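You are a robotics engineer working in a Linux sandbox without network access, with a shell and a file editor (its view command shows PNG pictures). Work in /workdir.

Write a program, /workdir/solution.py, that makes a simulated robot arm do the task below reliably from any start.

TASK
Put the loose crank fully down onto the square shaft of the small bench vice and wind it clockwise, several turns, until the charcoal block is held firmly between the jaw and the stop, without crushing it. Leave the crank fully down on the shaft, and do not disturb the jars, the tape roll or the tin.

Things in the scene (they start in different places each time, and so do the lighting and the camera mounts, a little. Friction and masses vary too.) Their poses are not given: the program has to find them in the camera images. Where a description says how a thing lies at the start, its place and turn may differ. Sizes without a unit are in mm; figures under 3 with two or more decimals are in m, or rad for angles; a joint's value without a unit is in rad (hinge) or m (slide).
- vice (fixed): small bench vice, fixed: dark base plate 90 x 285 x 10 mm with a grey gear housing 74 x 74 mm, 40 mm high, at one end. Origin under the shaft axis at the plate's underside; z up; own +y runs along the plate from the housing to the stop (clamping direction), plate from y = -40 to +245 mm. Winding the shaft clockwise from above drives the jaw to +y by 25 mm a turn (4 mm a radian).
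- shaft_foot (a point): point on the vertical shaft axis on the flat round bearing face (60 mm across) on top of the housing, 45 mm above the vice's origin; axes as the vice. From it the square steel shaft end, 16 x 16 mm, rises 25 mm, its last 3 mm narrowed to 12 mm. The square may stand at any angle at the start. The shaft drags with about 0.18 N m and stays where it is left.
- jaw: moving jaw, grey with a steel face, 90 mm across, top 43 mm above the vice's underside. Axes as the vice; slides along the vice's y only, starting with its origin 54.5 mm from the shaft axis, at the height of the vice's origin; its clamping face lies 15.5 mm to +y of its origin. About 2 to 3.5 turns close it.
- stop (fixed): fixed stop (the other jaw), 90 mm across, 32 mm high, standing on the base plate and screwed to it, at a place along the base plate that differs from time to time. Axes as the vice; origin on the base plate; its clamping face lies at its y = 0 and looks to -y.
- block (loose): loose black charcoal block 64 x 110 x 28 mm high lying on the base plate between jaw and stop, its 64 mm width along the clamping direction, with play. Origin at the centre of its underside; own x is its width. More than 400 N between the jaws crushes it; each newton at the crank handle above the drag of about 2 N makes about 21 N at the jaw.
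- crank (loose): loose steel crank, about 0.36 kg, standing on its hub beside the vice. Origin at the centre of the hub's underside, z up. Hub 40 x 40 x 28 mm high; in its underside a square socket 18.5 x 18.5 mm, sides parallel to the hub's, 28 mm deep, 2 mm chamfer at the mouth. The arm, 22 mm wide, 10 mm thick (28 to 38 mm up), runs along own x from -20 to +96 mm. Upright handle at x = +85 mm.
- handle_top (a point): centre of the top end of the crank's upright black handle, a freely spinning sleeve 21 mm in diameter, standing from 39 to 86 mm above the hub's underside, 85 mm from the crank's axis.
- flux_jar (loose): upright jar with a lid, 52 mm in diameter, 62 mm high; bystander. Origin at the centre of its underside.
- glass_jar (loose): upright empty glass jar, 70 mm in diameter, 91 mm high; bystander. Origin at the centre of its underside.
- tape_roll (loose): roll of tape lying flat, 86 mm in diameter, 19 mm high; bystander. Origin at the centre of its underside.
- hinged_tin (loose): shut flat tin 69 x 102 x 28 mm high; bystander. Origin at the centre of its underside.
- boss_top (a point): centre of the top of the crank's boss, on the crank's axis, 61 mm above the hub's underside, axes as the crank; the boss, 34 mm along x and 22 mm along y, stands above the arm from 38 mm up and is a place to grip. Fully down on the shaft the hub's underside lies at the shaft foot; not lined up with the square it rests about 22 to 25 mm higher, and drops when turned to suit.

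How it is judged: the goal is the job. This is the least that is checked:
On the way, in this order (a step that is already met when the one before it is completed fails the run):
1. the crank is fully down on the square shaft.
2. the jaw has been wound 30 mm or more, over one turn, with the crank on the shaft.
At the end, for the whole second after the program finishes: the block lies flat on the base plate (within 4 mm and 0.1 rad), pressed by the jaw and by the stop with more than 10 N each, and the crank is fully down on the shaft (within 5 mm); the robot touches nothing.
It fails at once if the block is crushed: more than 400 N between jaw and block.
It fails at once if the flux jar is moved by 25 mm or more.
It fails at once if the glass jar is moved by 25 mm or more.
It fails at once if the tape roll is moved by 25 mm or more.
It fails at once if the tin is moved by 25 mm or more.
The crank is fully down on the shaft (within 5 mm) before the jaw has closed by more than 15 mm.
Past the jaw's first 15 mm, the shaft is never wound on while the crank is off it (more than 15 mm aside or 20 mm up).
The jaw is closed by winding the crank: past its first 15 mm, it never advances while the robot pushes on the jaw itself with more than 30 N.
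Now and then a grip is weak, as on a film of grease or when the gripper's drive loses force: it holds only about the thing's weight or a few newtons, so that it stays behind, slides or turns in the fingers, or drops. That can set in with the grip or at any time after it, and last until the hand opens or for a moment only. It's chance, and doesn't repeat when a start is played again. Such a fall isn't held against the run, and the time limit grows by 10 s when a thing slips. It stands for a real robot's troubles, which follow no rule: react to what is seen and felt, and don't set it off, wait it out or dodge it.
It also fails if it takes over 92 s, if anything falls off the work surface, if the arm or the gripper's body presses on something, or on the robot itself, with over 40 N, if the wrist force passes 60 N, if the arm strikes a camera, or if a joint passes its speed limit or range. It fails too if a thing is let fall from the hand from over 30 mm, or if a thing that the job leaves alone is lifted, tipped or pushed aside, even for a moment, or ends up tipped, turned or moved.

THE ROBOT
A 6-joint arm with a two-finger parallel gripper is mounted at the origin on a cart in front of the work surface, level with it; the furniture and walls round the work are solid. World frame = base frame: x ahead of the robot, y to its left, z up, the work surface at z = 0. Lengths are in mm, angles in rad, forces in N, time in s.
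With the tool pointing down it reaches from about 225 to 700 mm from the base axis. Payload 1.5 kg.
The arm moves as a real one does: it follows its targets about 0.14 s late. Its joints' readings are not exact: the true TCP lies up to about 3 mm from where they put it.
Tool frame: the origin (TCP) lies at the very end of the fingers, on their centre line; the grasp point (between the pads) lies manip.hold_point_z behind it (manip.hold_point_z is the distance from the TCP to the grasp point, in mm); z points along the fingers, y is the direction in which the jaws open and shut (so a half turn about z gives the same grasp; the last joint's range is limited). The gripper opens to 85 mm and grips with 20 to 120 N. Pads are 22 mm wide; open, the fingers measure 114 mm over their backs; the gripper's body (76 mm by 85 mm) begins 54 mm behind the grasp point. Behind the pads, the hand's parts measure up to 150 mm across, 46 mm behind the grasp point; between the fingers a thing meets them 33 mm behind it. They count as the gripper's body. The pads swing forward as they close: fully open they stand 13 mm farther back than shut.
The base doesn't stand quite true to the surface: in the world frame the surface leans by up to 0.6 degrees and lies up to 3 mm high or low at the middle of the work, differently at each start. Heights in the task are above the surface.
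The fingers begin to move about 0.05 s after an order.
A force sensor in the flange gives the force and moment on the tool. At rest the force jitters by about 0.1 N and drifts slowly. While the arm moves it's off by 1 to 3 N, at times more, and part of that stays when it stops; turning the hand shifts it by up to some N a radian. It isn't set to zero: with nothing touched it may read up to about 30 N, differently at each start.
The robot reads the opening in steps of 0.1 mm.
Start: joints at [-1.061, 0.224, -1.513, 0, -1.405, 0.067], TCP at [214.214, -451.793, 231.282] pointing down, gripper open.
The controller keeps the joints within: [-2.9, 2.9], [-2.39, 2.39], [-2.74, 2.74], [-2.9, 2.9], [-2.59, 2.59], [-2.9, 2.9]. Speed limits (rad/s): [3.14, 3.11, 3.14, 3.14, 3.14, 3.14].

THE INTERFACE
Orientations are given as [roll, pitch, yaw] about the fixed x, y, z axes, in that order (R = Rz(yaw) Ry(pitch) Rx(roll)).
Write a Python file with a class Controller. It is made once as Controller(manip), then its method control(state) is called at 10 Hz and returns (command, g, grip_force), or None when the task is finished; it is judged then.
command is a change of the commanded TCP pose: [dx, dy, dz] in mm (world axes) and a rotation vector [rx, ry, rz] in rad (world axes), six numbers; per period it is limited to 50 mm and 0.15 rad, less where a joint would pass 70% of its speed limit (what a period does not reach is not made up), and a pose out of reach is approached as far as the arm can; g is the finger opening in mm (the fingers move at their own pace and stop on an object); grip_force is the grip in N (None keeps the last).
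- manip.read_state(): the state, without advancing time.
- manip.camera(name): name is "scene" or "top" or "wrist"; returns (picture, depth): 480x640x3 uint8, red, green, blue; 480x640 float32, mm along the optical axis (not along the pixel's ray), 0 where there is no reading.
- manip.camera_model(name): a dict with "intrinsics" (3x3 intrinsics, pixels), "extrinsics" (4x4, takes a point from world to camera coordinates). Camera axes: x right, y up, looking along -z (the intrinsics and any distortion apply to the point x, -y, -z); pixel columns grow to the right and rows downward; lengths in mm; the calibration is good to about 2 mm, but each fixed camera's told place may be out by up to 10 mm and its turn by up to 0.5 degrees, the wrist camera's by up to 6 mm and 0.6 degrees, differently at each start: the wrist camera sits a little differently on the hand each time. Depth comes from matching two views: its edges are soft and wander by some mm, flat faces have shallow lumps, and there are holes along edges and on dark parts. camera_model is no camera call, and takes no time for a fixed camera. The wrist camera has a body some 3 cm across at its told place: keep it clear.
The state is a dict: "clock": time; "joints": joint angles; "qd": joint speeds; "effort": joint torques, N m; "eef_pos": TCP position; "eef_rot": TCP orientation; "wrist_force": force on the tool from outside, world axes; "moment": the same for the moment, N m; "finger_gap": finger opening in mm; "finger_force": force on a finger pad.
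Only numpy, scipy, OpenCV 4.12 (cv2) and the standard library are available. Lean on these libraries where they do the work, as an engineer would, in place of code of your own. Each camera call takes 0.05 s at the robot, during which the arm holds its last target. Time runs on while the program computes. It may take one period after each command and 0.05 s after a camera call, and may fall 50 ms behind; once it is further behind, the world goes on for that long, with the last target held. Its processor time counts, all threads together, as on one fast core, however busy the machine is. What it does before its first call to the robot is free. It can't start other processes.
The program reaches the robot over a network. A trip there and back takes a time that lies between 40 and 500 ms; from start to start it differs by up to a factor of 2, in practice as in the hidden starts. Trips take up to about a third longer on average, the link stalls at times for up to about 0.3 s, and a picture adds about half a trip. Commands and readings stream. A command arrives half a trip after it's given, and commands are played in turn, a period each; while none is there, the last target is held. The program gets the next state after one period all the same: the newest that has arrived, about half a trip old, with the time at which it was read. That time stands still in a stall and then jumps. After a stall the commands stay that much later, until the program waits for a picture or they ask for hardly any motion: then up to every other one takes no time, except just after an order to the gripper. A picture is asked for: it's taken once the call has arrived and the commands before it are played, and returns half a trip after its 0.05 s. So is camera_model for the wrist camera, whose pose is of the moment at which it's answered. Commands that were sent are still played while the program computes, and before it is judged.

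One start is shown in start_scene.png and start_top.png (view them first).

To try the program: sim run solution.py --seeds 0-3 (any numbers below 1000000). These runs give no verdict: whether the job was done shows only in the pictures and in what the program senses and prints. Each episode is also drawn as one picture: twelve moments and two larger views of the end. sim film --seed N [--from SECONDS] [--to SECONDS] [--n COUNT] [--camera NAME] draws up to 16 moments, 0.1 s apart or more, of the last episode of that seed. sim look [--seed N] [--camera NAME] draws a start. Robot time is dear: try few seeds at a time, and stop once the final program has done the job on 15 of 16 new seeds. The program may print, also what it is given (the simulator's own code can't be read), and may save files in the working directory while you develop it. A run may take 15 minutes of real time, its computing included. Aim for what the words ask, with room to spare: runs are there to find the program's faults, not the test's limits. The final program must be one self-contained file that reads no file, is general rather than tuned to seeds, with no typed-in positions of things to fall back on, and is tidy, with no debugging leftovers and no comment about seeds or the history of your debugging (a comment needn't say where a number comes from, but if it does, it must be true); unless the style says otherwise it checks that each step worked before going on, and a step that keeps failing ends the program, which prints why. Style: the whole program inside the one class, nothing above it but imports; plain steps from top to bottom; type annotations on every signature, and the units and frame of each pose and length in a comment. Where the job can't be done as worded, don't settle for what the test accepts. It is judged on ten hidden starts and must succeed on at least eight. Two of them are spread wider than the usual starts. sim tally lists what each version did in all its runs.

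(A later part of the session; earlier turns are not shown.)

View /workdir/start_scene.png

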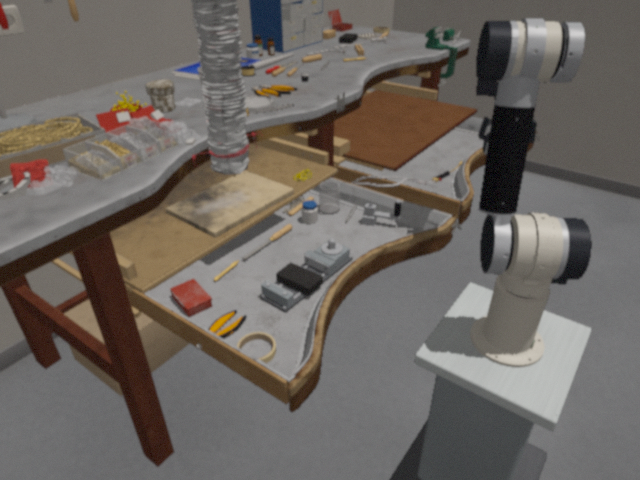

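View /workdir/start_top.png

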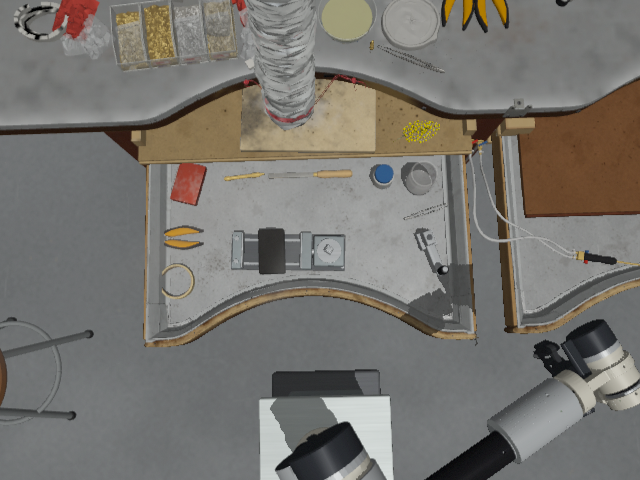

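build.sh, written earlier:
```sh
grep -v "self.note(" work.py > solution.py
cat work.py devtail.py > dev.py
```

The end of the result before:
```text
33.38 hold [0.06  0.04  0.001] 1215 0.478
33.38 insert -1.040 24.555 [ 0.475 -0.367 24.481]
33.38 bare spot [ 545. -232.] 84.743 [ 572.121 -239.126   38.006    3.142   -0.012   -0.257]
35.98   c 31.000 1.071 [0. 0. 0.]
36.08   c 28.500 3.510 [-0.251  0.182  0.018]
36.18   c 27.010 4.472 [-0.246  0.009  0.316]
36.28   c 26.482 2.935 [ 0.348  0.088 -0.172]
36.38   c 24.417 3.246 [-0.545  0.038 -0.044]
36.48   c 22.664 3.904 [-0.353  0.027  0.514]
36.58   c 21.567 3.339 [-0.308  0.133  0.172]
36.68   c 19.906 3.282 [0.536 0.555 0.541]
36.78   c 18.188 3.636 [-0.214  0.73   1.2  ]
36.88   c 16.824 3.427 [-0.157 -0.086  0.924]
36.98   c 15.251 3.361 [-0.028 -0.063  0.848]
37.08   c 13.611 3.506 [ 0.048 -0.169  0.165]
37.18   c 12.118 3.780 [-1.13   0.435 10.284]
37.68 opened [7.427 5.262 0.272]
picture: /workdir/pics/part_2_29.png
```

```bash
cd /workdir && cat work.py && cat build.sh && cat off6.py
```

```text
from typing import Any, Generator, Optional, Sequence

import cv2
import numpy as np
from scipy import ndimage
from scipy.optimize import least_squares
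from scipy.spatial.transform import Rotation


class Controller:
    """Puts the crank on the vice's shaft and winds the jaw up against the block.

    Units are mm, rad, N and s. A pose is [x, y, z, roll, pitch, yaw] and a cloud is an array of
    points [..., 3]; both are in the world frame unless a comment names another frame. Each step
    is a generator that yields one order to the robot per period and returns its result.
    """

    Order = tuple[np.ndarray, float, float]
    Step = Generator[Order, None, Any]

    # Shapes as boxes (x0, x1, y0, y1, z0, z1, corner radius), mm in the thing's own frame.
    CRANK = np.array([(-20, 20, -20, 20, 0, 28, 0),  # hub
                      (-20, 96, -11, 11, 28, 38, 0),  # arm
                      (-17, 17, -11, 11, 28, 61, 0),  # boss
                      (74.5, 95.5, -10.5, 10.5, 28, 87, 10.5)])  # handle
    VICE = np.array([(-45, 45, -40, 245, 0, 10, 0),  # plate
                     (-37, 37, -37, 37, 0, 42, 0),  # housing
                     (-8, 8, -8, 8, 0, 70, 0),  # shaft
                     (-45, 45, 42, 70, 0, 43, 0)])  # jaw
    # Poses in which the crank can rest, relative to the surface below it: upright, on the tip of
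    # its arm, on either side, down on the shaft and on top of the shaft.
    RESTS = np.array([(0, 0, 0, 0, 0, 0), (0, 0, 7, 0, 0.35, 0), (0, 0, 25, 1.77, 0, 0),
                      (0, 0, 25, -1.77, 0, 0), (0, 0, 45, 0, 0, 0), (0, 0, 68, 0, 0, 0)])
    HANDLE = np.array([85.0, 0.0, 74.0])  # where the handle is gripped, mm in the crank's frame
    RADIUS = HANDLE[0]  # mm
    LEAD = 25 / (2 * np.pi)  # jaw travel, mm per rad of the shaft
    PLAY = 0.17  # free turn of the socket on the square to either side, rad
    TIGHT = 11.0  # push on the handle that clamps the block with about 180 N
    SLACK = 1.6  # push on the handle at which it is let go, N
    PERIOD = 0.1  # s

    # Height maps cover the arm's reach: corner (mm, world), cell size (mm), cells along x and y.
    MAP_CORNER, MAP_CELL, MAP_SIZE = np.array([225.0, -500.0]), 4.0, (135, 250)
    # The entries of a pose that a fit may adjust.
    LEVEL, BETWEEN_PADS, FREE = [0, 1, 2, 5], [0, 2, 4], [0, 1, 2, 3, 4, 5]

    def __init__(self, manip: Any) -> None:
        self.manip = manip
        self.state: dict = {}
        self.steps = self.run()

        # The hand.
        self.pose = np.zeros(6)  # commanded TCP pose
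        self.opening, self.grip = 36.0, 40.0  # commanded finger opening (mm) and grip (N)
        self.thickness = 22.0  # of the part last gripped, mm
        self.zero = np.zeros(3)  # wrist force read just before that grip, N in world axes
        self.last_grip = np.zeros(2)  # world xy at which the fingers last held something, mm
        self.held = np.zeros(6)  # the held crank's pose in the tool frame
        self.camera_place = np.zeros(3)  # told place of the wrist camera, mm in the tool frame
        self.camera_error = np.zeros(3)  # error of that place, mm in the tool frame

        # The scene, as measured.
        self.bare = np.zeros(self.MAP_SIZE, bool)  # cells with nothing standing on the surface
        self.foot = np.zeros(3)  # shaft foot, mm in the world frame
        self.slope = np.zeros(2)  # rise of the surface per mm of world x and y
        self.square = 0.0  # world yaw of a side of the shaft's square at the start
        self.travel = 0.0  # of the jaw until the block is caught, mm
        self.obstacles = np.zeros(0)  # world bearings from the shaft of things the arm would sweep

        # The winding.
        self.angle = 0.0  # commanded world yaw of the crank, counting whole turns
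        self.centre = np.zeros(3)  # foot of the axis about which the hand circles, mm, world frame
        self.lift = 0.0  # how far the crank is raised over an obstacle, 0 to 1

        self.crank_outlines = [self.outline(self.CRANK, rest, 16) for rest in self.RESTS]
        self.vice_outline = self.outline(self.VICE, np.zeros(6), 20)[::3]
        self.vice_outline[(self.vice_outline[:, 1] > 75) & (self.vice_outline[:, 3] > 5), 3] = 42  # block, stop

    def control(self, state: dict) -> Optional[Order]:
        self.state = state
        try:
            return next(self.steps, None)
        except RuntimeError as reason:
            print(f"Stopped: {reason}.")
            return None

    # ------------------------------------------------------------------ the job

    def run(self) -> Step:
        # 1. Find the vice, and the likeliest places of the crank, with the top camera.
        self.read_start()
        vice, cranks = self.survey()

        # 2. Measure the vice with the wrist camera, and correct the top camera's offset by it.
        yield from self.measure_shaft(vice)
        surroundings = yield from self.look(self.foot[:2] + [0, 25], 240, np.pi / 2)
        yield from self.measure_stop(vice)
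        cranks[:, :2] += self.foot[:2] - vice[:2]
        cranks[:, 2] = self.surface(cranks[:, :2])
        self.bare = ndimage.shift(self.bare, (self.foot[:2] - vice[:2]) / self.MAP_CELL, order=0)

        # 3. Measure the crank, and note what else stands where its arm will sweep.
        crank = yield from self.find_crank(cranks[0], cranks[:, :2])
        self.note_obstacles(surroundings, crank)

        # 4. Put the crank down on the shaft.
        for _ in range(5):
            guess = yield from self.mount(crank)
            crank = yield from self.find_crank(guess, [self.last_grip, self.foot[:2], crank[:2]])
            if self.is_seated(crank):
                break
            print("The crank is not down on the shaft yet.")
        else:
            raise RuntimeError("the crank could not be put on the shaft")

        # 5. Wind until the block is tight, and see that the crank stays where it is let go.
        self.angle = crank[5]
        contact = self.contact_angle(self.nearest(self.square, self.angle, np.pi / 2))
        for _ in range(5):
            tight = (yield from self.take_handle(crank)) and (yield from self.wind(contact))
            yield from self.let_go()
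            crank = yield from self.find_crank(np.r_[self.foot, 0, 0, self.angle], [self.foot[:2]])
            if not self.is_seated(crank):
                raise RuntimeError("the crank has come off the shaft")
            sprung = (self.nearest(crank[5], self.angle, 2 * np.pi) - self.angle) * self.RADIUS  # mm
            if tight and sprung < 20:
                print(f"Done: block clamped; the handle went back {sprung:.0f} mm when let go, "
                      f"and the hub is {crank[2] - self.foot[2]:.1f} mm from the shaft foot.")
                return
            print("The block is not clamped yet.")
        raise RuntimeError("the block could not be clamped")

    # ------------------------------------------------------------------ measuring the scene

    def read_start(self) -> None:
        self.pose = self.unwrap(self.seen_pose())
        camera = np.linalg.inv(self.manip.camera_model("wrist")["extrinsics"])[:3, 3]
        self.camera_place = self.to_own(self.pose, camera)

    def survey(self) -> tuple[np.ndarray, np.ndarray]:
        """The rough pose of the vice, and rough poses that the crank may have, likeliest first."""
        picture, depth = self.manip.camera("top")
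        model = self.manip.camera_model("top")
        points = self.cloud(depth, model)
        floor = np.median(points[np.abs(points[..., 2]) < 25, 2])  # world z, mm
        heights = self.height_map(points[points[..., 2] < floor + 130]) - floor

        # The block and the handle are black. Black gives little depth, so assume its height.
        light = picture.max(axis=2)
        camera = np.linalg.inv(model["extrinsics"])[:3, 3]
        dark = light < 0.43 * np.median(light[np.abs(points[..., 2] - floor) < 5])
        rays = self.cloud(np.ones_like(depth), model)[dark] - camera
        black = np.isfinite(self.height_map(camera + rays * (floor + 70 - camera[2]) / rays[:, 2:]))

        def penalty(cells: np.ndarray, allowed: float) -> np.ndarray:
            return np.clip(ndimage.distance_transform_edt(~cells) * self.MAP_CELL - allowed, 0, 12) / 4

        vice = self.match(heights, self.vice_outline, 20, penalty(black, 25), 145j)[0, 1:]
        own = self.to_own(vice, self.map_points(0))
        on_vice = (np.abs(own[..., 0]) < 58) & (np.abs(own[..., 1] - 102) < 148)
        heights[on_vice] = 0
        black &= ndimage.maximum_filter(heights, 5) > 50
        cranks = []
        for crank in self.match(heights, self.crank_outlines[0], 30, penalty(black, 6), self.RADIUS)[:, 1:]:
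            if all(np.linalg.norm(crank[:2] - other[:2]) > 100 for other in cranks):
                cranks.append(crank)
        on_crank = self.distance(self.CRANK, self.to_own(cranks[0], self.map_points(30))) < 14
        self.bare = (on_crank | (np.abs(ndimage.maximum_filter(heights, 3)) < 18)) & ~on_vice
        self.note("survey", vice, np.array(cranks[:4])[:, [0, 1, 5]].ravel())
        return vice, np.array(cranks[:4])

    def measure_shaft(self, vice: np.ndarray) -> Step:
        """Two views half a turn apart give both the shaft and the wrist camera's own error."""
        feet, corners, slopes = [], [], []
        for yaw in (-np.pi / 2, np.pi / 2):
            points = yield from self.look(vice[:2], 125, yaw)
            floor = self.floor_plane(points)
            top = self.face(points, vice[:2], 28, floor @ np.r_[vice[:2], 1] + 68, 8, "shaft")
            centre = top.mean(axis=0)
            if np.linalg.norm(top.std(axis=0)) > 10:
                raise RuntimeError("what the top camera took for the shaft is too wide")
            feet.append(np.r_[centre, floor @ np.r_[centre, 1] + 45])
            corners.append(np.mean(((top - centre) @ [1, 1j]) ** 4))
            slopes.append(floor[:2])
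        self.foot = np.mean(feet, axis=0)
        self.square = np.angle(-np.sum(corners)) / 4
        self.slope = np.mean(slopes, axis=0)
        # A surface seen off z = 0 is as likely the camera's error as its own: split the difference.
        error = np.r_[(feet[1] - feet[0])[:2] / 2, (self.foot[2] - 45) / 2]
        self.foot[2] -= error[2]
        self.camera_error = self.turn(self.pose).inv().apply(error)
        if np.linalg.norm(error) > 15:
            raise RuntimeError("the two views of the shaft disagree")

    def note_obstacles(self, points: np.ndarray, crank: np.ndarray) -> None:
        """Finds in a cloud whatever, but for the loose crank, reaches up into the sweep of the arm."""
        offsets = points - self.foot  # mm in world axes
        reach = np.linalg.norm(offsets[..., :2], axis=-1)
        in_sweep = (reach > 30) & (reach < 101) & (offsets[..., 2] > 24) & (offsets[..., 2] < 60)
        in_sweep[in_sweep] = self.distance(self.CRANK, self.to_own(crank, points[in_sweep])) > 12
        x, y, _ = offsets[ndimage.binary_opening(in_sweep, np.ones((2, 2)))].T
        self.obstacles = np.arctan2(y, x)
        self.note("obstacles", len(x), np.sum(in_sweep), (np.hypot(x, y).min(), self.obstacles.min(), self.obstacles.max()) if len(x) else 0)
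        if len(self.obstacles):
            print("Something stands in the sweep of the crank's arm: the arm will be lifted over it.")

    def measure_stop(self, vice: np.ndarray) -> Step:
        """Finds how far the jaw has to travel."""
        guess = self.foot[:2] + 216 * self.unit(vice[5] + np.pi / 2)
        points = yield from self.look(guess, 125, np.pi / 2)
        floor = self.floor_plane(points)
        heights = np.nan_to_num(points[..., 2] - points[..., :2] @ floor[:2] - floor[2])
        points[..., 2] = cv2.medianBlur(heights.astype(np.float32), 5)
        stop = self.face(points, guess, 65, 43, 3, "stop").mean(axis=0)
        # Less half the stop's thickness, the block's width and the jaw face's distance at the start.
        self.travel = np.linalg.norm(stop - self.foot[:2]) - 13.5 - 64 - 70
        self.note("vice", self.foot, self.square, "travel", self.travel, self.camera_error)
        if not 25 < self.travel < 100:
            raise RuntimeError(f"a jaw travel of {self.travel:.0f} mm does not fit this vice")

    def find_crank(self, guess: Optional[np.ndarray], spots: Sequence[np.ndarray]) -> Step:
        """The crank's pose, from a close look at the guess or else a search round the xy spots."""
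        if guess is not None and (crank := (yield from self.inspect(guess))) is not None:
            return crank
        for spot in spots:
            guess = yield from self.search(spot)
            if guess is not None and (crank := (yield from self.inspect(guess))) is not None:
                return crank
        raise RuntimeError("the crank is nowhere to be seen")

    def inspect(self, guess: np.ndarray) -> Step:
        """A close look at the crank: its pose, or None if it is not near the guess."""
        yaw = self.winding_yaw() if self.is_seated(guess) else self.grip_yaw(guess)
        spot = self.to_world(guess, [35, 0, 30])[:2] + 25 * self.unit(yaw)
        points = yield from self.look(spot, max(130, guess[2] + 118), yaw)
        return self.fit_crank(self.above_floor(points), guess)

    def search(self, spot: np.ndarray) -> Step:
        """A wide look round an xy spot: the crank's likeliest resting pose there, or None."""
        yaw = np.arctan2(spot[1], spot[0]) + 2.7
        points = yield from self.look(spot + 65 * self.unit(yaw), 300, yaw)
        cells = self.map_points(0)[..., :2]
        heights = self.height_map(points[points[..., 2] < 180]) - self.surface(cells)
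        off_shaft = 8.0 * (np.linalg.norm(cells - self.foot[:2], axis=-1) > 10)
        found = np.array([self.match(heights, outline, 8, off_shaft * (rest[2] >= 45), 0)[0] + np.r_[0, rest]
                          for outline, rest in zip(self.crank_outlines, self.RESTS)])
        self.note("search", found[:, 0], found[found[:, 0].argmin()])
        best = found[found[:, 0].argmin()]
        return self.raised(best[1:], self.surface(best[1:3])) if best[0] < 4 else None

    def surface(self, xy: np.ndarray) -> np.ndarray:
        """World z of the work surface at world xy, mm."""
        return self.foot[2] - 45 + (xy - self.foot[:2]) @ self.slope

    def is_seated(self, crank: np.ndarray) -> bool:
        return bool(np.linalg.norm(crank[:2] - self.foot[:2]) < 6 and abs(crank[2] - self.foot[2]) < 3.5)

    # ------------------------------------------------------------------ mounting the crank

    def mount(self, crank: np.ndarray) -> Step:
        """One try at moving the crank onto the shaft. Returns its likely pose, or None if it fell."""
        if self.turn(crank).as_matrix()[2, 2] < 0.75:
            return (yield from self.stand_up(crank))
        # Grip across the boss, towards the centre of mass.
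        grasp = self.combine(crank, np.array([9, 0, 37, np.pi, 0, self.grip_yaw(crank) - crank[5]]))
< truncated lines 266-526 >
..., which in contact it may miss by some mm."""
        for _ in range(40):
            yield self.order(self.pose)
            off = np.linalg.norm(self.state["eef_pos"] - self.pose[:3])  # mm
            if off < 8 and np.abs(self.state["qd"]).max() < 0.015:
                return
        raise RuntimeError(f"the arm does not come to rest, {off:.0f} mm from its goal")

    def creep(self, goal: np.ndarray) -> Step:
        """Moves slowly to `goal` or into contact, giving way sideways. Returns the mm left to go."""
        zero = self.state["wrist_force"]
        way = (goal - self.pose)[:3] / np.linalg.norm((goal - self.pose)[:3])
        for _ in range(80):
            force = self.state["wrist_force"] - zero
            ahead = (self.pose[:3] - self.state["eef_pos"]) @ way  # mm
            left = (goal - self.pose)[:3] @ way  # mm
            self.note("  c", left, ahead, force)
            if -force @ way > 10:
                yield self.order(self.pose - np.r_[way * max(ahead - 0.5, 0), 0, 0, 0])
                break
            if left < 0.1 and ahead < 1.5:
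                break
            # The order stays within 5 mm of the arm, which bounds the force whatever the delay.
            step = way * np.clip(min(5 - ahead, left), 0, 2.5) + 0.03 * (force - way * (force @ way))
            yield self.order(self.pose + np.r_[step, 0, 0, 0])
        yield from self.settle()
        return (goal - self.pose)[:3] @ way

    def grasp(self, pose: np.ndarray, thickness: float, run_in: float, force: float) -> Step:
        """Creeps the last `run_in` mm to the TCP pose and grips a part `thickness` mm thick with `force` N."""
        self.thickness, self.opening = thickness, thickness + 14
        ready = np.r_[self.to_world(pose, [0, 0, -run_in]), pose[3:]]
        yield from self.move(np.r_[ready[:2], max(self.pose[2] - 15, ready[2]), ready[3:]])
        yield from self.move(ready, 250)
        yield from self.settle()
        if (yield from self.creep(pose)) > 6:
            print("The fingers met something on the way to the grip.")
            return False
        self.zero = self.state["wrist_force"]
        self.opening, self.grip = 0.0, force
        for _ in range(20):
            before = self.state
            yield self.order(self.pose)
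            gap = self.state["finger_gap"]
            if gap < thickness + 9 and before["finger_gap"] - gap < 0.3 and self.state["clock"] > before["clock"]:
                break
        self.note("gripped", self.state["finger_gap"], self.state["finger_force"], self.state["wrist_force"] - self.zero)
        return self.is_gripping()

    def let_go(self) -> Step:
        """Opens the fingers and draws them back."""
        self.opening = self.thickness + 16
        for _ in range(20):
            yield self.order(self.pose)
            if self.state["finger_gap"] > self.opening - 3:
                break
        self.note("opened", self.state["wrist_force"] - self.zero)
        yield from self.move(np.r_[self.to_world(self.pose, [0, 0, -65]), self.pose[3:]], 250)

    def is_gripping(self) -> bool:
        """Whether the fingers are shut on the part they went for."""
        return self.opening == 0 and -5 < self.state["finger_gap"] - self.thickness < 3

    def seen_pose(self) -> np.ndarray:
        """The TCP pose as the robot last read it."""
        return np.r_[self.state["eef_pos"], self.state["eef_rot"]]

    # ------------------------------------------------------------------ depth pictures

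    def look(self, spot: np.ndarray, height: float, yaw: float) -> Step:
        """The cloud seen with the wrist camera over the xy `spot`, the TCP at world z `height`."""
        pivot = (self.camera_place - self.camera_error) * [1, 1, 0]
        goal = np.r_[spot, height, np.pi, 0, yaw]
        goal[:3] -= self.turn(goal).apply(pivot)
        goal[:2] *= min(1, 690 / np.linalg.norm(goal[:2]))  # within reach
        if self.pose[2] < 120:
            yield from self.move(np.r_[self.pose[:2], 130, self.pose[3:]])
        yield from self.move(goal, pivot=pivot)
        yield from self.settle()
        return self.scan()

    def scan(self) -> np.ndarray:
        """The wrist camera's cloud, corrected for the error of its mount."""
        depth = self.manip.camera("wrist")[1]
        points = self.cloud(depth, self.manip.camera_model("wrist"))
        return points - self.turn(self.pose).apply(self.camera_error)

    @staticmethod
    def cloud(depth: np.ndarray, model: dict) -> np.ndarray:
        """One world point per pixel, NaN where there is no depth."""
        k, place = model["intrinsics"], np.linalg.inv(model["extrinsics"])
        row, column = np.indices(depth.shape)
        rays = np.dstack([(column - k[0, 2]) / k[0, 0], (k[1, 2] - row) / k[1, 1], -np.ones(depth.shape)])
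        return (rays * np.where(depth > 0, depth, np.nan)[..., None]) @ place[:3, :3].T + place[:3, 3]

    @staticmethod
    def floor_plane(points: np.ndarray) -> np.ndarray:
        """The work surface in a cloud, as (a, b, c) of z = a x + b y + c."""
        low = points[::6, ::6][np.abs(points[::6, ::6, 2]) < 18]
        if len(low) < 100:
            raise RuntimeError("the work surface is not in view")
        basis = np.c_[low[:, :2], np.ones(len(low))]
        plane = np.array([0, 0, np.median(low[:, 2])])
        for band in (5, 3, 1.5, 1, 1):
            near = np.abs(basis @ plane - low[:, 2]) < band
            plane = np.linalg.lstsq(basis[near], low[near, 2], rcond=None)[0]
        return plane

    @staticmethod
    def face(points: np.ndarray, centre: np.ndarray, radius: float, z: float, band: float, name: str) -> np.ndarray:
        """The xy points of a level face near `centre`: within `radius` of its middle and `band` of `z`, mm."""
        level = points[np.abs(points[..., 2] - z) < band, :2]
        for _ in range(4):
            face = level[np.linalg.norm(level - centre, axis=1) < radius]
            if len(face) < 50:
                raise RuntimeError(f"the {name} is not where the top camera put it")
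            centre = face.mean(axis=0)
        return face

    def above_floor(self, points: np.ndarray) -> np.ndarray:
        """A thinned cloud without the surface, the fingers and the vice's housing."""
        points = points[::2, ::2]
        height = points[..., 2] - self.surface(points[..., :2])
        housing = (np.linalg.norm(points[..., :2] - self.foot[:2], axis=-1) < 52) & (height < 48)
        return points[(height > 6) & (points[..., 2] < self.pose[2] - 8) & ~housing]

    def height_map(self, points: np.ndarray) -> np.ndarray:
        """The highest world z in each cell of the map, minus infinity where there is no point."""
        index = np.round((points[:, :2] - self.MAP_CORNER) / self.MAP_CELL).astype(int)
        inside = ((index >= 0) & (index < self.MAP_SIZE)).all(axis=1)
        heights = np.full(self.MAP_SIZE, -np.inf)
        np.maximum.at(heights, tuple(index[inside].T), points[inside, 2])
        return heights

    def map_points(self, z: float) -> np.ndarray:
        """The world point at height `z` of each cell of the map."""
        x, y = np.indices(self.MAP_SIZE) * self.MAP_CELL + self.MAP_CORNER[:, None, None]
        return np.dstack([x, y, np.full(self.MAP_SIZE, z)])

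    # ------------------------------------------------------------------ finding shapes

    def outline(self, boxes: np.ndarray, rest: np.ndarray, margin: float) -> np.ndarray:
        """A shape at the pose `rest` as seen from above, with `margin` mm of free room round it.

        Rows of (x, y, least height, greatest height), mm in the frame that `rest` is given in.
        """
        steps = np.arange(-1, 1, self.MAP_CELL / 260) * 260
        x, y, z = np.meshgrid(steps[np.abs(steps) < 125], steps[steps > -125], np.arange(0, 160, 2.0), indexing="ij")
        inside = self.distance(boxes, self.to_own(rest, np.stack([x, y, z], axis=-1))) < 0.5
        top = np.where(inside, z, 0).max(axis=2)
        low, high = ndimage.minimum_filter(top, 3), np.maximum(ndimage.maximum_filter(top, 3), z[inside].min())
        near = ndimage.distance_transform_edt(top == 0) * self.MAP_CELL <= margin
        return np.dstack([x[..., 0], y[..., 0], low, high])[near & (np.indices(top.shape).sum(axis=0) % 2 == 0)]

    def match(self, heights: np.ndarray, outline: np.ndarray, cap: float,
              penalty: np.ndarray, part: complex) -> np.ndarray:
        """For each yaw the best place of an outline on a height map: rows of (cost, pose), best first.

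        The cost is the mean height error, no cell counting for more than `cap` mm, plus the map
        `penalty` at the point `part` (x + iy, mm in the outline's frame).
        """
        spots, low, high = outline[:, :2] @ [1, 1j], outline[:, 2], outline[:, 3]
        # Try the top near the shape's origin only on cells of about its height, allowing for blur.
        anchor = np.argmax(low - 0.01 * np.abs(spots) - 1000 * (np.abs(spots) > 10))
        fitting = (heights > max(0.6 * low[anchor], low[anchor] - 1.5 * cap)) & (heights < high[anchor] + cap)
        cells = np.argwhere(fitting & (np.linalg.norm(self.map_points(0), axis=-1) < 700))
        if not len(cells):
            return np.array([[np.inf, 0, 0, 0, 0, 0, 0]])
        pad = 70  # cells
        heights = np.pad(heights, pad, constant_values=-np.inf)
        penalty = np.pad(penalty, pad, mode="edge")
        stride = np.array([heights.shape[1], 1])
        found = []
        for yaw in np.linspace(-np.pi, np.pi, 48, endpoint=False):
            offsets = (np.r_[spots, part, 0] - spots[anchor]) * np.exp(1j * yaw)
            offsets = np.c_[offsets.real, offsets.imag]
            index = ((cells + pad) @ stride)[:, None] + np.round(offsets[:-1] / self.MAP_CELL).astype(int) @ stride
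            seen = heights.take(index[:, :-1])
            error = np.where(np.isinf(seen), cap / 2, np.clip(np.maximum(low - seen, seen - high), 0, cap))
            cost = error.mean(axis=1) + penalty.take(index[:, -1])
            place = self.MAP_CORNER + self.MAP_CELL * cells[cost.argmin()] + offsets[-1]
            found.append((cost.min(), *place, 0, 0, 0, yaw))
        return np.array(sorted(found))

    def fit_crank(self, points: np.ndarray, guess: np.ndarray) -> Optional[np.ndarray]:
        """The crank's pose fitted to the points near a guess, or None if they are not the crank."""
        pose = guess
        for reach, free in ((14, self.LEVEL), (7, self.LEVEL), (5, self.FREE), (3, self.FREE)):
            near = points[self.distance(self.CRANK, self.to_own(pose, points)) < reach]
            if len(near) < 100:
                return None
            pose = self.align(near, pose, free, reach / 4)
        if np.abs(pose[3:5]).max() < 0.08:
            pose = self.align(near, pose * [1, 1, 1, 0, 0, 1], self.LEVEL, 1)
        own = self.to_own(pose, near)
        on = own[np.abs(self.distance(self.CRANK, own)) < 1.5]
        at_boss, at_handle = np.sum((on[:, 0] < 20) & (on[:, 2] > 42)), np.sum(on[:, 2] > 65)
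        self.note("fit", pose, pose - guess, len(on) / len(near), len(near), at_boss, at_handle)
        return pose if len(on) > 0.72 * len(near) and at_boss > 40 and at_handle > 20 else None

    def align(self, points: np.ndarray, pose: np.ndarray, free: list[int], scatter: float) -> np.ndarray:
        """Adjusts the `free` entries of the crank's pose to points that scatter by `scatter` mm."""
        points = points[::len(points) // 500 + 1]
        units = np.diag([1, 1, 1, 0.02, 0.02, 0.02])[free]
        fit = least_squares(lambda x: self.distance(self.CRANK, self.to_own(pose + x @ units, points)),
                            np.zeros(len(free)), loss="cauchy", f_scale=scatter, ftol=1e-3, max_nfev=25)
        return pose + fit.x @ units

    @staticmethod
    def distance(boxes: np.ndarray, own: np.ndarray) -> np.ndarray:
        """Signed distance from a shape's surface, mm, of points given in the shape's frame."""
        low, high, corner = boxes[:, 0:6:2], boxes[:, 1:6:2], boxes[:, 6]
        out = np.abs(own[..., None, :] - (low + high) / 2) - (high - low) / 2
        x, y, z = out[..., 0] + corner, out[..., 1] + corner, out[..., 2]
        side = np.hypot(np.maximum(x, 0), np.maximum(y, 0)) + np.minimum(np.maximum(x, y), 0) - corner
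        return (np.hypot(np.maximum(side, 0), np.maximum(z, 0)) + np.minimum(np.maximum(side, z), 0)).min(axis=-1)

    # ------------------------------------------------------------------ geometry

    @staticmethod
    def turn(pose: np.ndarray) -> Rotation:
        return Rotation.from_euler("xyz", pose[3:])

    def to_world(self, pose: np.ndarray, own: Sequence[float]) -> np.ndarray:
        """Points given in the frame of `pose`, brought to the frame that `pose` is given in."""
        return self.turn(pose).apply(own) + pose[:3]

    def to_own(self, pose: np.ndarray, points: np.ndarray) -> np.ndarray:
        """The reverse of to_world."""
        return (points - pose[:3]) @ self.turn(pose).as_matrix()

    def combine(self, pose: np.ndarray, own: np.ndarray) -> np.ndarray:
        """As to_world, for a pose."""
        return np.r_[self.to_world(pose, own[:3]), (self.turn(pose) * self.turn(own)).as_euler("xyz")]

    def inverse(self, pose: np.ndarray) -> np.ndarray:
        return np.r_[self.to_own(pose, np.zeros(3)), self.turn(pose).inv().as_euler("xyz")]

    def unwrap(self, pose: np.ndarray) -> np.ndarray:
        """A TCP pose with its angles counted so that moving between two keeps the last joint in range."""
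        yaw = self.nearest(pose[5], np.arctan2(pose[1], pose[0]), 2 * np.pi)
        return np.r_[pose[:3], pose[3] % (2 * np.pi), pose[4], yaw]

    @staticmethod
    def raised(pose: np.ndarray, rise: float) -> np.ndarray:
        return pose + [0, 0, rise, 0, 0, 0]

    @staticmethod
    def unit(angle: float) -> np.ndarray:
        return np.array([np.cos(angle), np.sin(angle)])

    @staticmethod
    def nearest(angle: Any, target: float, period: float) -> Any:
        """An angle, or an array of them, plus the whole periods that bring it nearest to `target`."""
        return angle + period * np.round((target - angle) / period)
grep -v "self.note(" work.py > solution.py
cat work.py devtail.py > dev.py
from u import *
import glob,time,work
class M:
    hold_point_z=18.7
    def camera(s,n):return s.p[:2]
    def camera_model(s,n):return s.p[2]
m=M();c=work.Controller(m);c.note=lambda *a:0;mm=c.match;R=[]
def spy(*a):
    r=mm(*a);b=r[0];alt=[q for q in r if np.hypot(*(q[1:3]-b[1:3]))>30 or np.cos(q[6]-b[6])<.5][0];R.append(f'{b[1]:.0f} {b[2]:4.0f} {b[6]:5.2f} {b[0]:.1f}/{alt[0]:.1f}');return r
c.match=spy
D=[(f[9:-4],pickle.load(open(f,'rb'))['top']) for f in sorted(glob.glob('data/top_*'))]
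D+=[('r'+f[7:-4],pickle.load(open(f,'rb'))['pics'][0][:3]) for f in sorted(glob.glob('data/r_*pkl'))]
for k,p in D:
    m.p=p;R.clear();t=time.time();c.survey();print(f'{k:9}',*R,sep=' | ')
```

```bash
cd /workdir && sed -n 258,530p work.py
```

```bash
cd /workdir && cat devtail.py; python3 off6.py > off6_before.txt; cat off6_before.txt | head -100
```

```text
    # ------------------------------------------------------------------ mounting the crank

    def mount(self, crank: np.ndarray) -> Step:
        """One try at moving the crank onto the shaft. Returns its likely pose, or None if it fell."""
        if self.turn(crank).as_matrix()[2, 2] < 0.75:
            return (yield from self.stand_up(crank))
        # Grip across the boss, towards the centre of mass.
        grasp = self.combine(crank, np.array([9, 0, 37, np.pi, 0, self.grip_yaw(crank) - crank[5]]))
        if not (yield from self.pick(crank, grasp, 22, 34)):
            return crank
        yield from self.settle()
        if self.check_hold():
            seat = self.choose_seat()
            yield from self.carry(self.raised(self.hand_for(seat), 32))
            if self.check_hold() and (yield from self.insert(seat)):
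                yield from self.let_go()
                return seat
        if self.is_gripping():
            print("Standing the crank on the surface for a new grip.")
            goal = self.at_bare_spot(np.zeros(6), np.clip(self.pose[5], -2, 2))
            yield from self.carry(self.raised(goal, 25))
            return (yield from self.set_down(goal, np.zeros(6)))
        print("The crank has slipped out of the fingers.")
        yield from self.let_go()
        return None

    def stand_up(self, crank: np.ndarray) -> Step:
        """Rights a crank that lies on its side. Returns its likely pose, or None if it fell."""
        print("The crank lies on its side: standing it up.")
        side = np.sign(self.turn(crank).as_matrix()[2, 1])
        lying = self.RESTS[2 if side > 0 else 3]
        # Lift it out by the arm, and lay it on a bare spot with the arm in line with the base.
        grasp = self.combine(crank, np.array([47, -5 * side, 33, side * np.pi / 2, 0, 0]))
        grasp = self.combine(grasp, np.array([0, 0, 0, 0, 0, self.grip_yaw(crank) - crank[5]]))
        if not (yield from self.pick(crank, grasp, 10, 36)):
            return crank
        goal = self.at_bare_spot(lying, np.arctan2(self.pose[1], self.pose[0]))
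        yield from self.carry(self.raised(goal, 12))
        crank = yield from self.set_down(goal, lying)
        if crank is None:
            return None
        # Grip the boss lengthwise with the hand leaning one way, and lean the hand over the other way.
        grasp = np.r_[self.to_world(crank, [0, -3 * side, 53]), np.pi, 0.55, crank[5] - side * np.pi / 2]
        if not (yield from self.pick(crank, grasp, 34, 28)):
            return crank
        goal = self.hand_for(np.r_[self.pose[:2], self.surface(self.pose[:2]), 0, 0, crank[5]])
        goal[4] = -1.0  # any lower would foul the hand; the crank rocks the rest of the way
        yield from self.move(self.raised(goal, 20))
        yield from self.settle()
        return (yield from self.set_down(goal, np.zeros(6)))

    def pick(self, crank: np.ndarray, grasp: np.ndarray, thickness: float, run_in: float) -> Step:
        """Grips the crank at the TCP pose `grasp` and lifts it a little. False if there is no grip."""
        self.held = self.combine(self.inverse(grasp), crank)
        if not (yield from self.grasp(self.unwrap(grasp), thickness, run_in, 100)):
            yield from self.let_go()
            return False
        yield from self.move(self.raised(self.pose, 25), 150)
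        return True

    def check_hold(self) -> bool:
        """Measures how the crank sits in the fingers. False if it has slid, turned or dropped."""
        if not self.is_gripping():
            return False
        # The strip of the crank seen between the fingers, in the frame in which it should be.
        own = self.to_own(self.combine(self.seen_pose(), self.held), self.scan()[::2, ::2])
        strip = own[(np.abs(own - [17, 0, 44]) < [47, 6, 32]).all(axis=-1)]
        if len(strip) < 30:
            self.opening = self.thickness + 14
            return False
        slip = self.align(strip, np.zeros(6), self.BETWEEN_PADS, 4)
        slip = self.align(strip, slip, self.BETWEEN_PADS, 0.7)
        self.note("hold", slip[[0, 2, 4]], len(strip), np.median(np.abs(self.distance(self.CRANK, self.to_own(slip, strip)))))
        self.held = self.combine(self.held, slip)
        tilt = np.arccos(np.clip(-self.turn(self.held).as_matrix()[2, 2], -1, 1))
        return bool(np.abs(slip[:3]).max() < 6 and tilt < 0.1)

    def choose_seat(self) -> np.ndarray:
        """The crank's pose on the square that suits the wrist and begins and ends clear of obstacles."""
        first = self.nearest(self.square, 1.5 - self.held[5], np.pi / 2)
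        yaw = max((first, first - np.pi / 2, first - np.pi),
                  key=lambda yaw: min(self.clearance(yaw) - 0.4, self.clearance(self.contact_angle(yaw)) - 0.9, 0))
        return np.r_[self.foot, 0, 0, yaw]

    def carry(self, goal: np.ndarray) -> Step:
        """Takes the TCP to the goal pose, with the held crank well above the tallest thing about."""
        corners = np.array([(-20, 20, 0), (20, -20, 0), (96, 0, 28), (85, 0, 87)])  # mm in the crank's frame
        hang = max(pose[2] - self.to_world(self.combine(pose, self.held), corners)[:, 2].min()
                   for pose in (self.pose, goal))
        height = max(self.surface(goal[:2]) + 110 + hang, self.pose[2])
        yield from self.move(np.r_[self.pose[:2], height, self.pose[3:]])
        yield from self.move(np.r_[goal[:2], height, goal[3:]])
        if self.is_gripping():
            yield from self.move(goal, 200)
        yield from self.settle()

    def insert(self, seat: np.ndarray) -> Step:
        """Lowers the socket over the square, and while it will not go down tries it turned a little.

        False if the crank is still in the hand and not down.
        """
        heading = seat[5]
        for turn in (0, -0.26, 0.26, -0.52, -0.78, -1.04):
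            seat[5] = heading + turn
            goal = self.hand_for(seat)
            if turn:
                yield from self.move(np.r_[goal[:2], self.pose[2] + 4.5, goal[3:]])
                yield from self.settle()
            yield from self.creep(self.raised(goal, -2))
            firm = self.check_hold()
            above = self.combine(self.seen_pose(), self.held)[2] - self.foot[2]  # mm
            self.note("insert", turn, above, self.seen_pose()[:3] - goal[:3])
            if not self.is_gripping() or above < 10:
                return True
            if not firm:
                break
        return False

    def at_bare_spot(self, rest: np.ndarray, yaw: float) -> np.ndarray:
        """The TCP pose, of this world yaw, that has the held crank resting on a roomy spot nearby."""
        cells = self.map_points(0)[..., :2]
        room = np.minimum(ndimage.distance_transform_edt(self.bare) * self.MAP_CELL, 100)  # mm
        room -= 0.05 * np.linalg.norm(cells - self.pose[:2], axis=-1)
        room[np.linalg.norm(cells, axis=-1) > 600] = -np.inf
        spot = cells[np.unravel_index(room.argmax(), self.MAP_SIZE)]
        goal = np.r_[self.hand_for(rest)[:5], yaw]
        goal[:2] += spot - self.to_world(self.combine(goal, self.held), [38, 0, 40])[:2]
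        self.note("bare spot", spot, room.max(), goal)
        return self.raised(goal, self.surface(spot))

    def set_down(self, goal: np.ndarray, rest: np.ndarray) -> Step:
        """Lowers the crank to the surface, met at about the TCP pose `goal`, and lets it go.

        Returns the pose it should then have, resting as `rest`, or None if it had dropped before.
        """
        crank = None
        if self.is_gripping():
            yield from self.creep(self.raised(goal, -6))
            x, y, _, _, _, yaw = self.combine(self.seen_pose(), self.held)
            crank = rest + [x, y, self.surface(np.array([x, y])), 0, 0, yaw]
        yield from self.let_go()
        return crank

    def grip_yaw(self, crank: np.ndarray) -> float:
        """The hand's world yaw along the crank's arm, of the two the one that suits the last joint."""
        return self.nearest(crank[5], np.arctan2(crank[1], crank[0]) + 1.15, np.pi)

    def hand_for(self, crank: np.ndarray) -> np.ndarray:
        """The TCP pose that puts the held crank at the given pose."""
        return self.unwrap(self.combine(crank, self.inverse(self.held)))

    # ------------------------------------------------------------------ winding

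    def take_handle(self, crank: np.ndarray) -> Step:
        """Grips the handle. A light grip slides before it overloads the wrist; lifting needs more."""
        handle = self.to_world(crank, self.HANDLE)
        x, y = handle[:2] - self.foot[:2]
        self.angle = self.nearest(np.arctan2(y, x), self.angle, 2 * np.pi)
        self.centre, self.lift = self.foot.copy(), 0.0
        self.centre += handle - self.to_world(self.hand_on_handle(), [0, 0, -self.manip.hold_point_z])
        return (yield from self.grasp(self.hand_on_handle(), 21, 38, 80 if len(self.obstacles) else 25))

    def wind(self, contact: float) -> Step:
        """Winds until the block is tight, near the crank yaw `contact`, and eases off again.

        False if the handle slipped out or met something else first.
        """
        speed = 0.0  # along the handle's circle, mm/s
        for _ in range(500):
            push, behind = self.feel_handle()
            left = (self.angle - contact) * self.RADIUS  # along the circle, mm
            self.note("  w", np.array([left, left + behind, push, *(self.state["wrist_force"] - self.zero), self.state["finger_gap"], self.state["finger_force"], self.lift]))
            if not self.is_gripping():
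                print("The handle has slipped out of the fingers.")
                break
            if push > self.TIGHT or np.linalg.norm(self.state["wrist_force"] - self.zero) > 32:
                break
            if left < -200:
                raise RuntimeError("the jaw has gone past where the block should be")
            speed = min(speed + 15, 70 if self.lift else 125, 16 if push > 6.5 else max(16, 1.5 * (left - 35)))
            # Whatever the link's delay, the order never runs far ahead of the arm.
            yield self.turn_handle(-np.clip(6 + 0.3 * speed - behind, 0, speed * self.PERIOD))
        else:
            raise RuntimeError("the winding makes no headway")
        tight = self.is_gripping() and push > self.TIGHT and left < 100 and not self.lift
        self.note("tight", tight, left + behind, push)
        if tight:
            print(f"Tight with {push:.1f} N on the handle, {-left / self.RADIUS * self.LEAD:+.1f} mm from the jaw's expected stop.")

        # Under load the screw runs back, and a handle let go then would fling the jaw open.
        eased = 0.0  # along the circle, mm
        while self.is_gripping() and (self.lift or (eased < 26 and push > self.SLACK)):
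            step = 4.0 if self.lift else np.clip(0.25 * (push - self.SLACK), 0.3, 1.5)
            eased += step
            yield self.turn_handle(step)
            push, behind = self.feel_handle()
            self.note("  e", eased, left + eased + behind, push, self.state["wrist_force"] - self.zero)
        yield from self.settle()
        self.note("eased", eased, self.feel_handle()[0], self.state["wrist_force"] - self.zero)
        return tight and self.is_gripping()

    def feel_handle(self) -> tuple[float, float]:
        """The clockwise push on the handle (N), and how far the hand is behind its order (mm)."""
        x, y, _ = self.to_world(self.seen_pose(), [0, 0, -self.manip.hold_point_z]) - self.centre
        seen = self.nearest(np.arctan2(y, x), self.angle, 2 * np.pi)
        force = self.state["wrist_force"] - self.zero
        return force[:2] @ self.unit(seen + np.pi / 2), (seen - self.angle) * self.RADIUS

    def turn_handle(self, step: float) -> Order:
        """The order to go `step` mm anticlockwise, giving way to radial and vertical force."""
        force = self.state["wrist_force"] - self.zero
        outward = self.unit(self.angle + self.feel_handle()[1] / self.RADIUS)
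        self.centre[:2] += 0.015 * (force[:2] @ outward) * outward
        if not self.lift:
            self.centre[2] = min(self.centre[2] + 0.015 * (force[2] - 1), self.foot[2] + 2.5)
        # Rise ahead of an obstacle, and do not turn over it until fully up.
        near = min(self.clearance(self.angle), self.clearance(self.angle - 0.35)) < 0.22
        self.lift = float(np.clip(self.lift + (0.15 if near else -0.15), 0, 1))
        if self.lift == 1 or step > 0 or self.clearance(self.angle + step / self.RADIUS) > 0.22:
            self.angle += step / self.RADIUS
        return self.order(self.hand_on_handle())

    def hand_on_handle(self) -> np.ndarray:
        """The TCP pose for the crank's commanded angle and lift.

        The hand leans back to keep the wrist clear of what is behind the vice. Fully lifted, the hub
        is 14 mm up the square and the crank tilts within its play, which raises the arm's end 24 mm.
        """
        tilt = Rotation.from_rotvec(0.12 * self.lift * np.r_[self.unit(self.angle - np.pi / 2), 0])
        arm = self.RADIUS * self.unit(self.angle)
        handle = self.centre + [0, 0, 14 * self.lift] + tilt.apply(np.r_[arm, self.HANDLE[2] + arm @ self.slope])
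        hand = tilt * Rotation.from_euler("xyz", [np.pi, 0.25, self.winding_yaw()])
        return self.unwrap(np.r_[handle + hand.apply([0, 0, self.manip.hold_point_z]), hand.as_euler("xyz")])

    def winding_yaw(self) -> float:
        """The hand's world yaw that has the camera towards the base, short of the last joint's limit."""
        return np.arctan2(self.foot[1], self.foot[0]) + 2.7

    def contact_angle(self, start: float) -> float:
        """The crank's yaw when the jaw catches the block, if it begins lined up with the square at `start`."""
        return start - self.PLAY - self.travel / self.LEAD

    def clearance(self, yaw: float) -> float:
        """The angle from the crank's arm at this world yaw to the nearest obstacle."""
        return np.abs(self.nearest(self.obstacles, yaw, 2 * np.pi) - yaw).min(initial=np.pi)

    # ------------------------------------------------------------------ arm and fingers

    def order(self, pose: np.ndarray) -> Order:
        """The order that takes the commanded TCP to `pose`."""
        change = np.r_[pose[:3] - self.pose[:3], (self.turn(pose) * self.turn(self.pose).inv()).as_rotvec()]
        self.pose = pose
        if self.is_gripping():
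            self.last_grip = self.state["eef_pos"][:2]
        return change, self.opening, self.grip

    def move(self, goal: np.ndarray, speed: float = 350.0, pivot: Sequence[float] = (0, 0, 0)) -> Step:
        """Moves the TCP to `goal` at `speed` mm/s, with `pivot` (mm, tool frame) on a straight line."""
        start, end = (np.r_[self.to_world(pose, pivot), pose[3:]] for pose in (self.pose, goal))
        duration = max(np.linalg.norm(goal[:3] - self.pose[:3]) / speed,
                       np.linalg.norm((goal[3:] - self.pose[3:]) / [0.9, 0.9, 1.35]))  # rad/s
        rates = np.convolve(np.ones(int(duration / self.PERIOD) + 1), np.ones(4))
        for share in np.cumsum(rates) / rates.sum():
            pose = start + share * (end - start)
            pose[:3] -= self.turn(pose).apply(pivot)
            yield self.order(pose)

    def settle(self) -> Step:
        """Waits until the arm is at rest at its order, which in contact it may miss by some mm."""
        for _ in range(40):
            yield self.order(self.pose)
            off = np.linalg.norm(self.state["eef_pos"] - self.pose[:3])  # mm
            if off < 8 and np.abs(self.state["qd"]).max() < 0.015:
```

```text

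import pickle, os
np.set_printoptions(precision=3,suppress=True,linewidth=200)
Base=Controller
class Spy:
    def __init__(s,m): s.m=m;s.hold_point_z=m.hold_point_z;s.pics=[];s.owner=None
    def read_state(s): return s.m.read_state()
    def camera(s,n): r=s.m.camera(n);s.last=(n,*r);return r
    def camera_model(s,n):
        r=s.m.camera_model(n)
        if getattr(s,'last',None): s.pics.append((*s.last[1:],r,s.m.read_state(),s.last[0]));s.last=None
        return r
class Controller(Base):
    def __init__(s,m):
        s.spy=Spy(m);s.lines=[];s.log=[];super().__init__(s.spy)
    def note(s,*a):
        t=f"{s.state['clock']:.2f} "+' '.join(f'{x:.3f}' if isinstance(x,float) else str(x) for x in a);s.lines.append(t)
        if not str(a[0]).startswith('  '): print(t)
    def control(s,st):
        try: r=super().control(st)
        except Exception:
            import traceback;print(traceback.format_exc());r=None
        s.log.append((st,getattr(s,'pose',None),s.opening))
        if r is None or (st['clock']>88 and not hasattr(s,'dumped')):
            s.dumped=1
            k=f'{abs(s.spy.pics[0][2]["extrinsics"][0,3]):.4f}';print('key',k,'end',st['clock'])
            pickle.dump({'pics':s.spy.pics,'log':s.log,'vars':{a:b for a,b in vars(s).items() if isinstance(b,(float,np.ndarray))}},open(f'data/r_{k}.pkl','wb'));open(f'data/r_{k}.txt','w').write('\n'.join(s.lines))
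        return r
0.1512    | 577  -44  0.00 2.4/4.5 | 505 -132 -0.13 4.0/7.7
0.2411    | 610   20 -0.13 2.9/4.1 | 489 -292  1.83 4.8/9.1
0.8776    | 541    8  0.00 2.8/4.6 | 625 -140 -2.75 4.6/6.5
1.7566    | 549   55  0.13 2.8/4.3 | 537 -104 -2.75 3.6/8.6
10.2950   | 529   -4  0.00 2.7/4.4 | 609 -148 -3.01 3.8/8.9
10.6670   | 502  -16 -0.13 3.0/4.7 | 493 -164 -1.83 4.5/8.8
11.7049   | 510  -16 -0.13 2.6/4.6 | 501 -248  2.36 4.1/9.2
11.8237   | 538  -80 -0.13 2.8/3.8 | 457 -216  0.26 3.7/9.1
12.6182   | 509  -68  0.00 3.0/6.0 | 413 -300 -0.39 8.3/10.1
13.9592   | 581 -132  0.00 2.7/4.9 | 433 -284 -2.23 7.3/8.3
14.3026   | 585    0  0.00 3.4/5.8 | 489 -228 -1.05 4.1/8.4
16.6447   | 617    7  0.13 2.6/5.0 | 537 -252 -1.18 6.3/9.0
17.4276   | 537  -45  0.13 2.7/4.1 | 521 -268 -2.36 5.7/8.9
19.8531   | 521   23  0.13 2.8/4.0 | 517 -308 -2.62 8.7/9.4
2.5354    | 598   28 -0.13 2.6/4.1 | 517  -68 -1.57 3.6/6.1
23.2443   | 546   52 -0.13 2.9/4.3 | 477 -292  0.79 6.1/6.2
24.9384   | 613 -100  0.00 2.8/4.6 | 473 -300 -0.92 9.0/9.4
25.6288   | 589  -64  0.00 2.8/4.7 | 461 -120 -1.31 4.3/7.9
26.1108   | 546  -40 -0.13 2.7/4.7 | 477 -180  2.75 6.6/8.8
32.4470   | 545    0  0.00 2.6/4.9 | 453 -160 -1.44 4.6/8.7
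37.6827   | 549  -60  0.00 3.2/6.2 | 517 -160 -1.18 4.0/8.2
4.2268    | 529  -76  0.00 2.4/4.2 | 465 -296 -3.14 6.9/10.4
4.9882    | 613  -44  0.00 2.8/4.2 | 461 -268 -2.62 4.8/8.6
45.4445   | 542  -40 -0.13 2.5/4.1 | 537 -144 -0.52 4.0/8.7
45.6834   | 562   16 -0.13 2.4/4.5 | 553  -88 -1.96 4.9/8.8
5.2521    | 597   16  0.00 3.0/4.9 | 525 -256  0.13 4.2/7.4
5.8038    | 566  -92 -0.13 2.7/4.4 | 461 -300  1.70 5.3/9.0
5.9718    | 561  -24  0.00 2.3/4.4 | 481 -136 -0.79 4.2/8.7
6.4466    | 581   -5  0.13 2.6/5.5 | 425 -284  0.26 5.1/8.5
8.1480    | 570 -108 -0.13 2.8/4.0 | 445 -268 -0.92 5.8/9.2
9.4441    | 514    0 -0.13 3.0/4.6 | 457 -212  0.00 4.1/8.7
r0.2411   | 610   20 -0.13 2.9/4.1 | 489 -292  1.83 4.8/9.1
r0.8776   | 537    4  0.00 2.8/5.2 | 625 -136 -2.75 4.4/6.8
r11.7049  | 510  -16 -0.13 2.6/4.6 | 501 -248  2.36 4.1/9.2
r12.1326  | 533  -25  0.13 2.6/4.8 | 485 -172  0.13 3.7/8.9
r12.3861  | 561  -17  0.13 2.6/4.4 | 473 -252 -0.39 3.7/9.4
r13.3492  | 602  -36 -0.13 2.9/4.7 | 521 -292  0.52 5.5/9.5
r14.0339  | 601  -32  0.00 2.8/4.8 | 485 -132 -2.49 4.4/8.8
r16.9484  | 593  -13  0.13 3.0/4.1 | 493  -60 -1.44 4.7/7.2
r17.4276  | 541  -49  0.13 2.8/4.2 | 525 -268 -2.36 5.7/9.1
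r18.5767  | 573 -100  0.00 2.9/4.5 | 445 -200  1.31 4.7/9.0
r19.8531  | 521   23  0.13 2.5/4.2 | 517 -308 -2.62 7.2/8.7
r23.2443  | 546   52 -0.13 2.8/4.3 | 473 -296  0.79 6.1/6.4
r24.9384  | 613  -96  0.00 3.0/4.6 | 473 -292 -1.05 8.7/9.5
r4.6737   | 506  -32 -0.13 2.5/4.0 | 409 -288  0.92 4.7/9.1
r42.7713  | 605  -52  0.00 2.6/3.8 | 521 -260 -2.36 5.4/9.1
r5.2044   | 589  -84  0.00 2.7/4.4 | 401 -252  0.52 3.7/7.9
r5.5085   | 558   60 -0.13 2.7/5.0 | 593 -108  2.88 3.7/7.8
r6.4466   | 581   -5  0.13 2.7/5.0 | 425 -284  0.26 4.9/9.0
r8.9418   | 593  -52  0.00 2.3/4.1 | 497 -128 -0.79 4.6/7.7
r9.1000   | 581    8  0.00 2.6/4.3 | 501 -140  2.09 4.1/8.6
r9.2878   | 585  -96  0.00 3.2/5.8 | 457 -220 -2.09 4.8/8.7
r9.7777   | 605    0  0.00 2.8/4.4 | 469 -140 -0.65 4.2/7.5
r9.7816   | 557   24  0.00 2.9/5.2 | 509 -212 -2.09 4.4/9.0
```

```bash
cd /workdir && python3 - <<'E'
s=open('work.py').read()
old=s[s.index("        found = []\n        for yaw in np.linspace(-np.pi, np.pi, 48"):s.index("        return np.array(sorted(found))")]
new='''        found = []
        for yaw in np.linspace(-np.pi, np.pi, 48, endpoint=False):
            offsets = (np.r_[spots, part, 0] - spots[anchor]) * np.exp(1j * yaw)
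            offsets = np.c_[offsets.real, offsets.imag]
            shifts = np.round(offsets / self.MAP_CELL).astype(int) @ stride
            best = cells
            for every, keep in ((7, 80), (1, 1)):  # sift the cells with part of the outline first
                index = (best + pad) @ stride
                seen = heights.take(index[:, None] + shifts[:-2:every])
                error = np.clip(np.maximum(low[::every] - seen, seen - high[::every]), 0, cap)
                cost = np.where(np.isinf(seen), cap / 2, error).mean(axis=1) + penalty.take(index + shifts[-2])
                best = best[cost.argsort()[:keep]]
            place = self.MAP_CORNER + self.MAP_CELL * best[0] + offsets[-1]
            found.append((cost.min(), *place, 0, 0, 0, yaw))
'''
s=s.replace(old,new)
s=s.replace("SLACK = 1.6","SLACK = 1.3")
s=s.replace("self.raised(self.pose, 25), 150)","self.raised(self.pose, 28), 150)")
old=s[s.index("        yield from self.settle()\n        if self.check_hold():\n            seat"):s.index("    def stand_up")]
new='''        yield from self.settle()
        firm = self.check_hold()
        if not self.is_gripping():
            print("The crank has stayed behind.")
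            yield from self.let_go()
            return crank
        if firm:
            seat = self.choose_seat()
            yield from self.carry(self.raised(self.hand_for(seat), 32))
            if self.check_hold() and (yield from self.insert(seat)):
                yield from self.let_go()
                return seat
        if self.is_gripping():
            print("Standing the crank on the surface for a new grip.")
            goal = self.at_bare_spot(np.zeros(6), np.clip(self.pose[5], -2, 2))
            yield from self.carry(self.raised(goal, 25))
            return (yield from self.set_down(goal, np.zeros(6)))
        print("The crank has slipped out of the fingers.")
        yield from self.let_go()
        return None

'''
s=s.replace(old,new)
open('work.py','w').write(s)
E
sh build.sh; time python3 off6.py > off6_after.txt; diff off6_before.txt off6_after.txt
```

View /workdir/pics/part_2_29.png

```text

real	0m25.897s
user	0m23.408s
sys	0m1.708s
```

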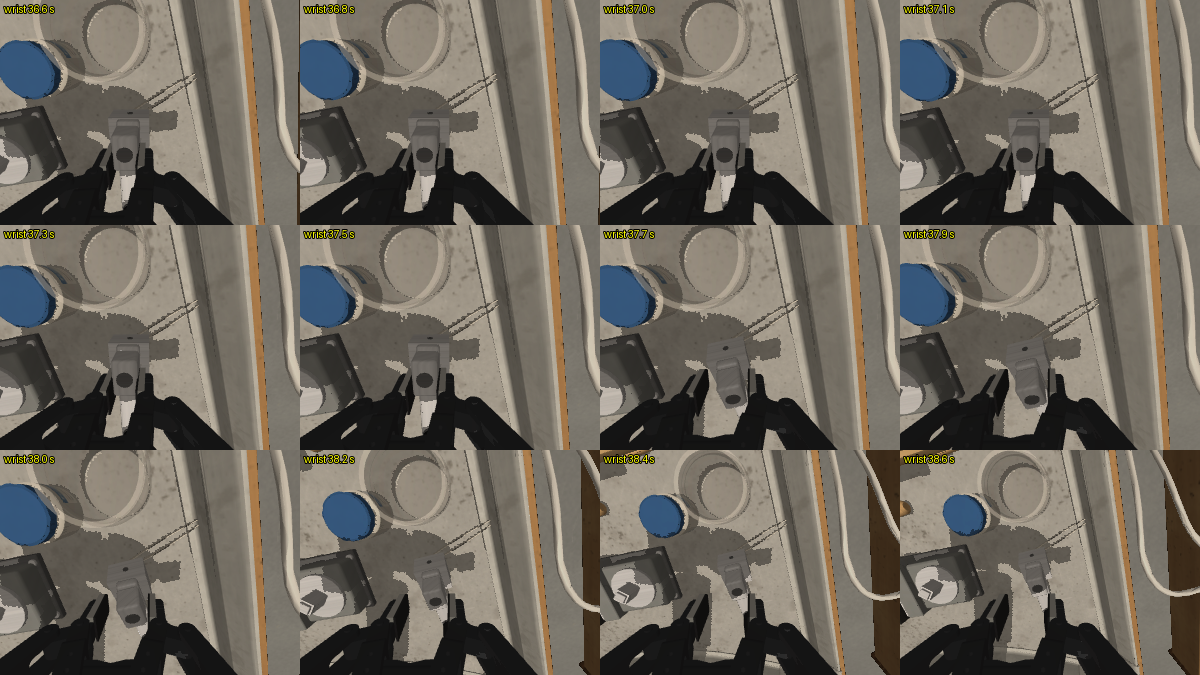

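```bash
cd /workdir && awk 'length>120{print FILENAME": "FNR": "length}' solution.py; wc -l solution.py; python3 -m pyflakes solution.py 2>&1 | head; python3 - <<'E'
import ast
t=ast.parse(open('/workdir/solution.py').read())
print([type(n).__name__ for n in t.body])
src=open('/workdir/solution.py').read()
for f in ast.walk(t):
    if isinstance(f,ast.FunctionDef):
        if f.returns is None or any(a.annotation is None for a in f.args.args if a.arg!='self'): print('ann',f.name)
        st={n.id for n in ast.walk(f) if isinstance(n,ast.Name) and isinstance(n.ctx,ast.Store)}|{a.arg for a in f.args.args}
        ld={n.id for n in ast.walk(f) if isinstance(n,ast.Name) and isinstance(n.ctx,ast.Load)}
        if st-ld-{'_','self'}: print('unused',f.name,st-ld-{'_','self'})
        if src.count(f.name)<2: print('uncalled',f.name)
        if not ast.get_docstring(f): print('nodoc',f.name)
E
grep -n -i "seed\|debug\|note(" solution.py
```

```text
solution.py: 441: 132
774 solution.py
['ImportFrom', 'Import', 'Import', 'ImportFrom', 'ImportFrom', 'ImportFrom', 'ClassDef']
uncalled __init__
nodoc __init__
uncalled control
nodoc control
nodoc run
nodoc read_start
nodoc is_seated
nodoc turn
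nodoc inverse
nodoc raised
nodoc unit
nodoc penalty
```

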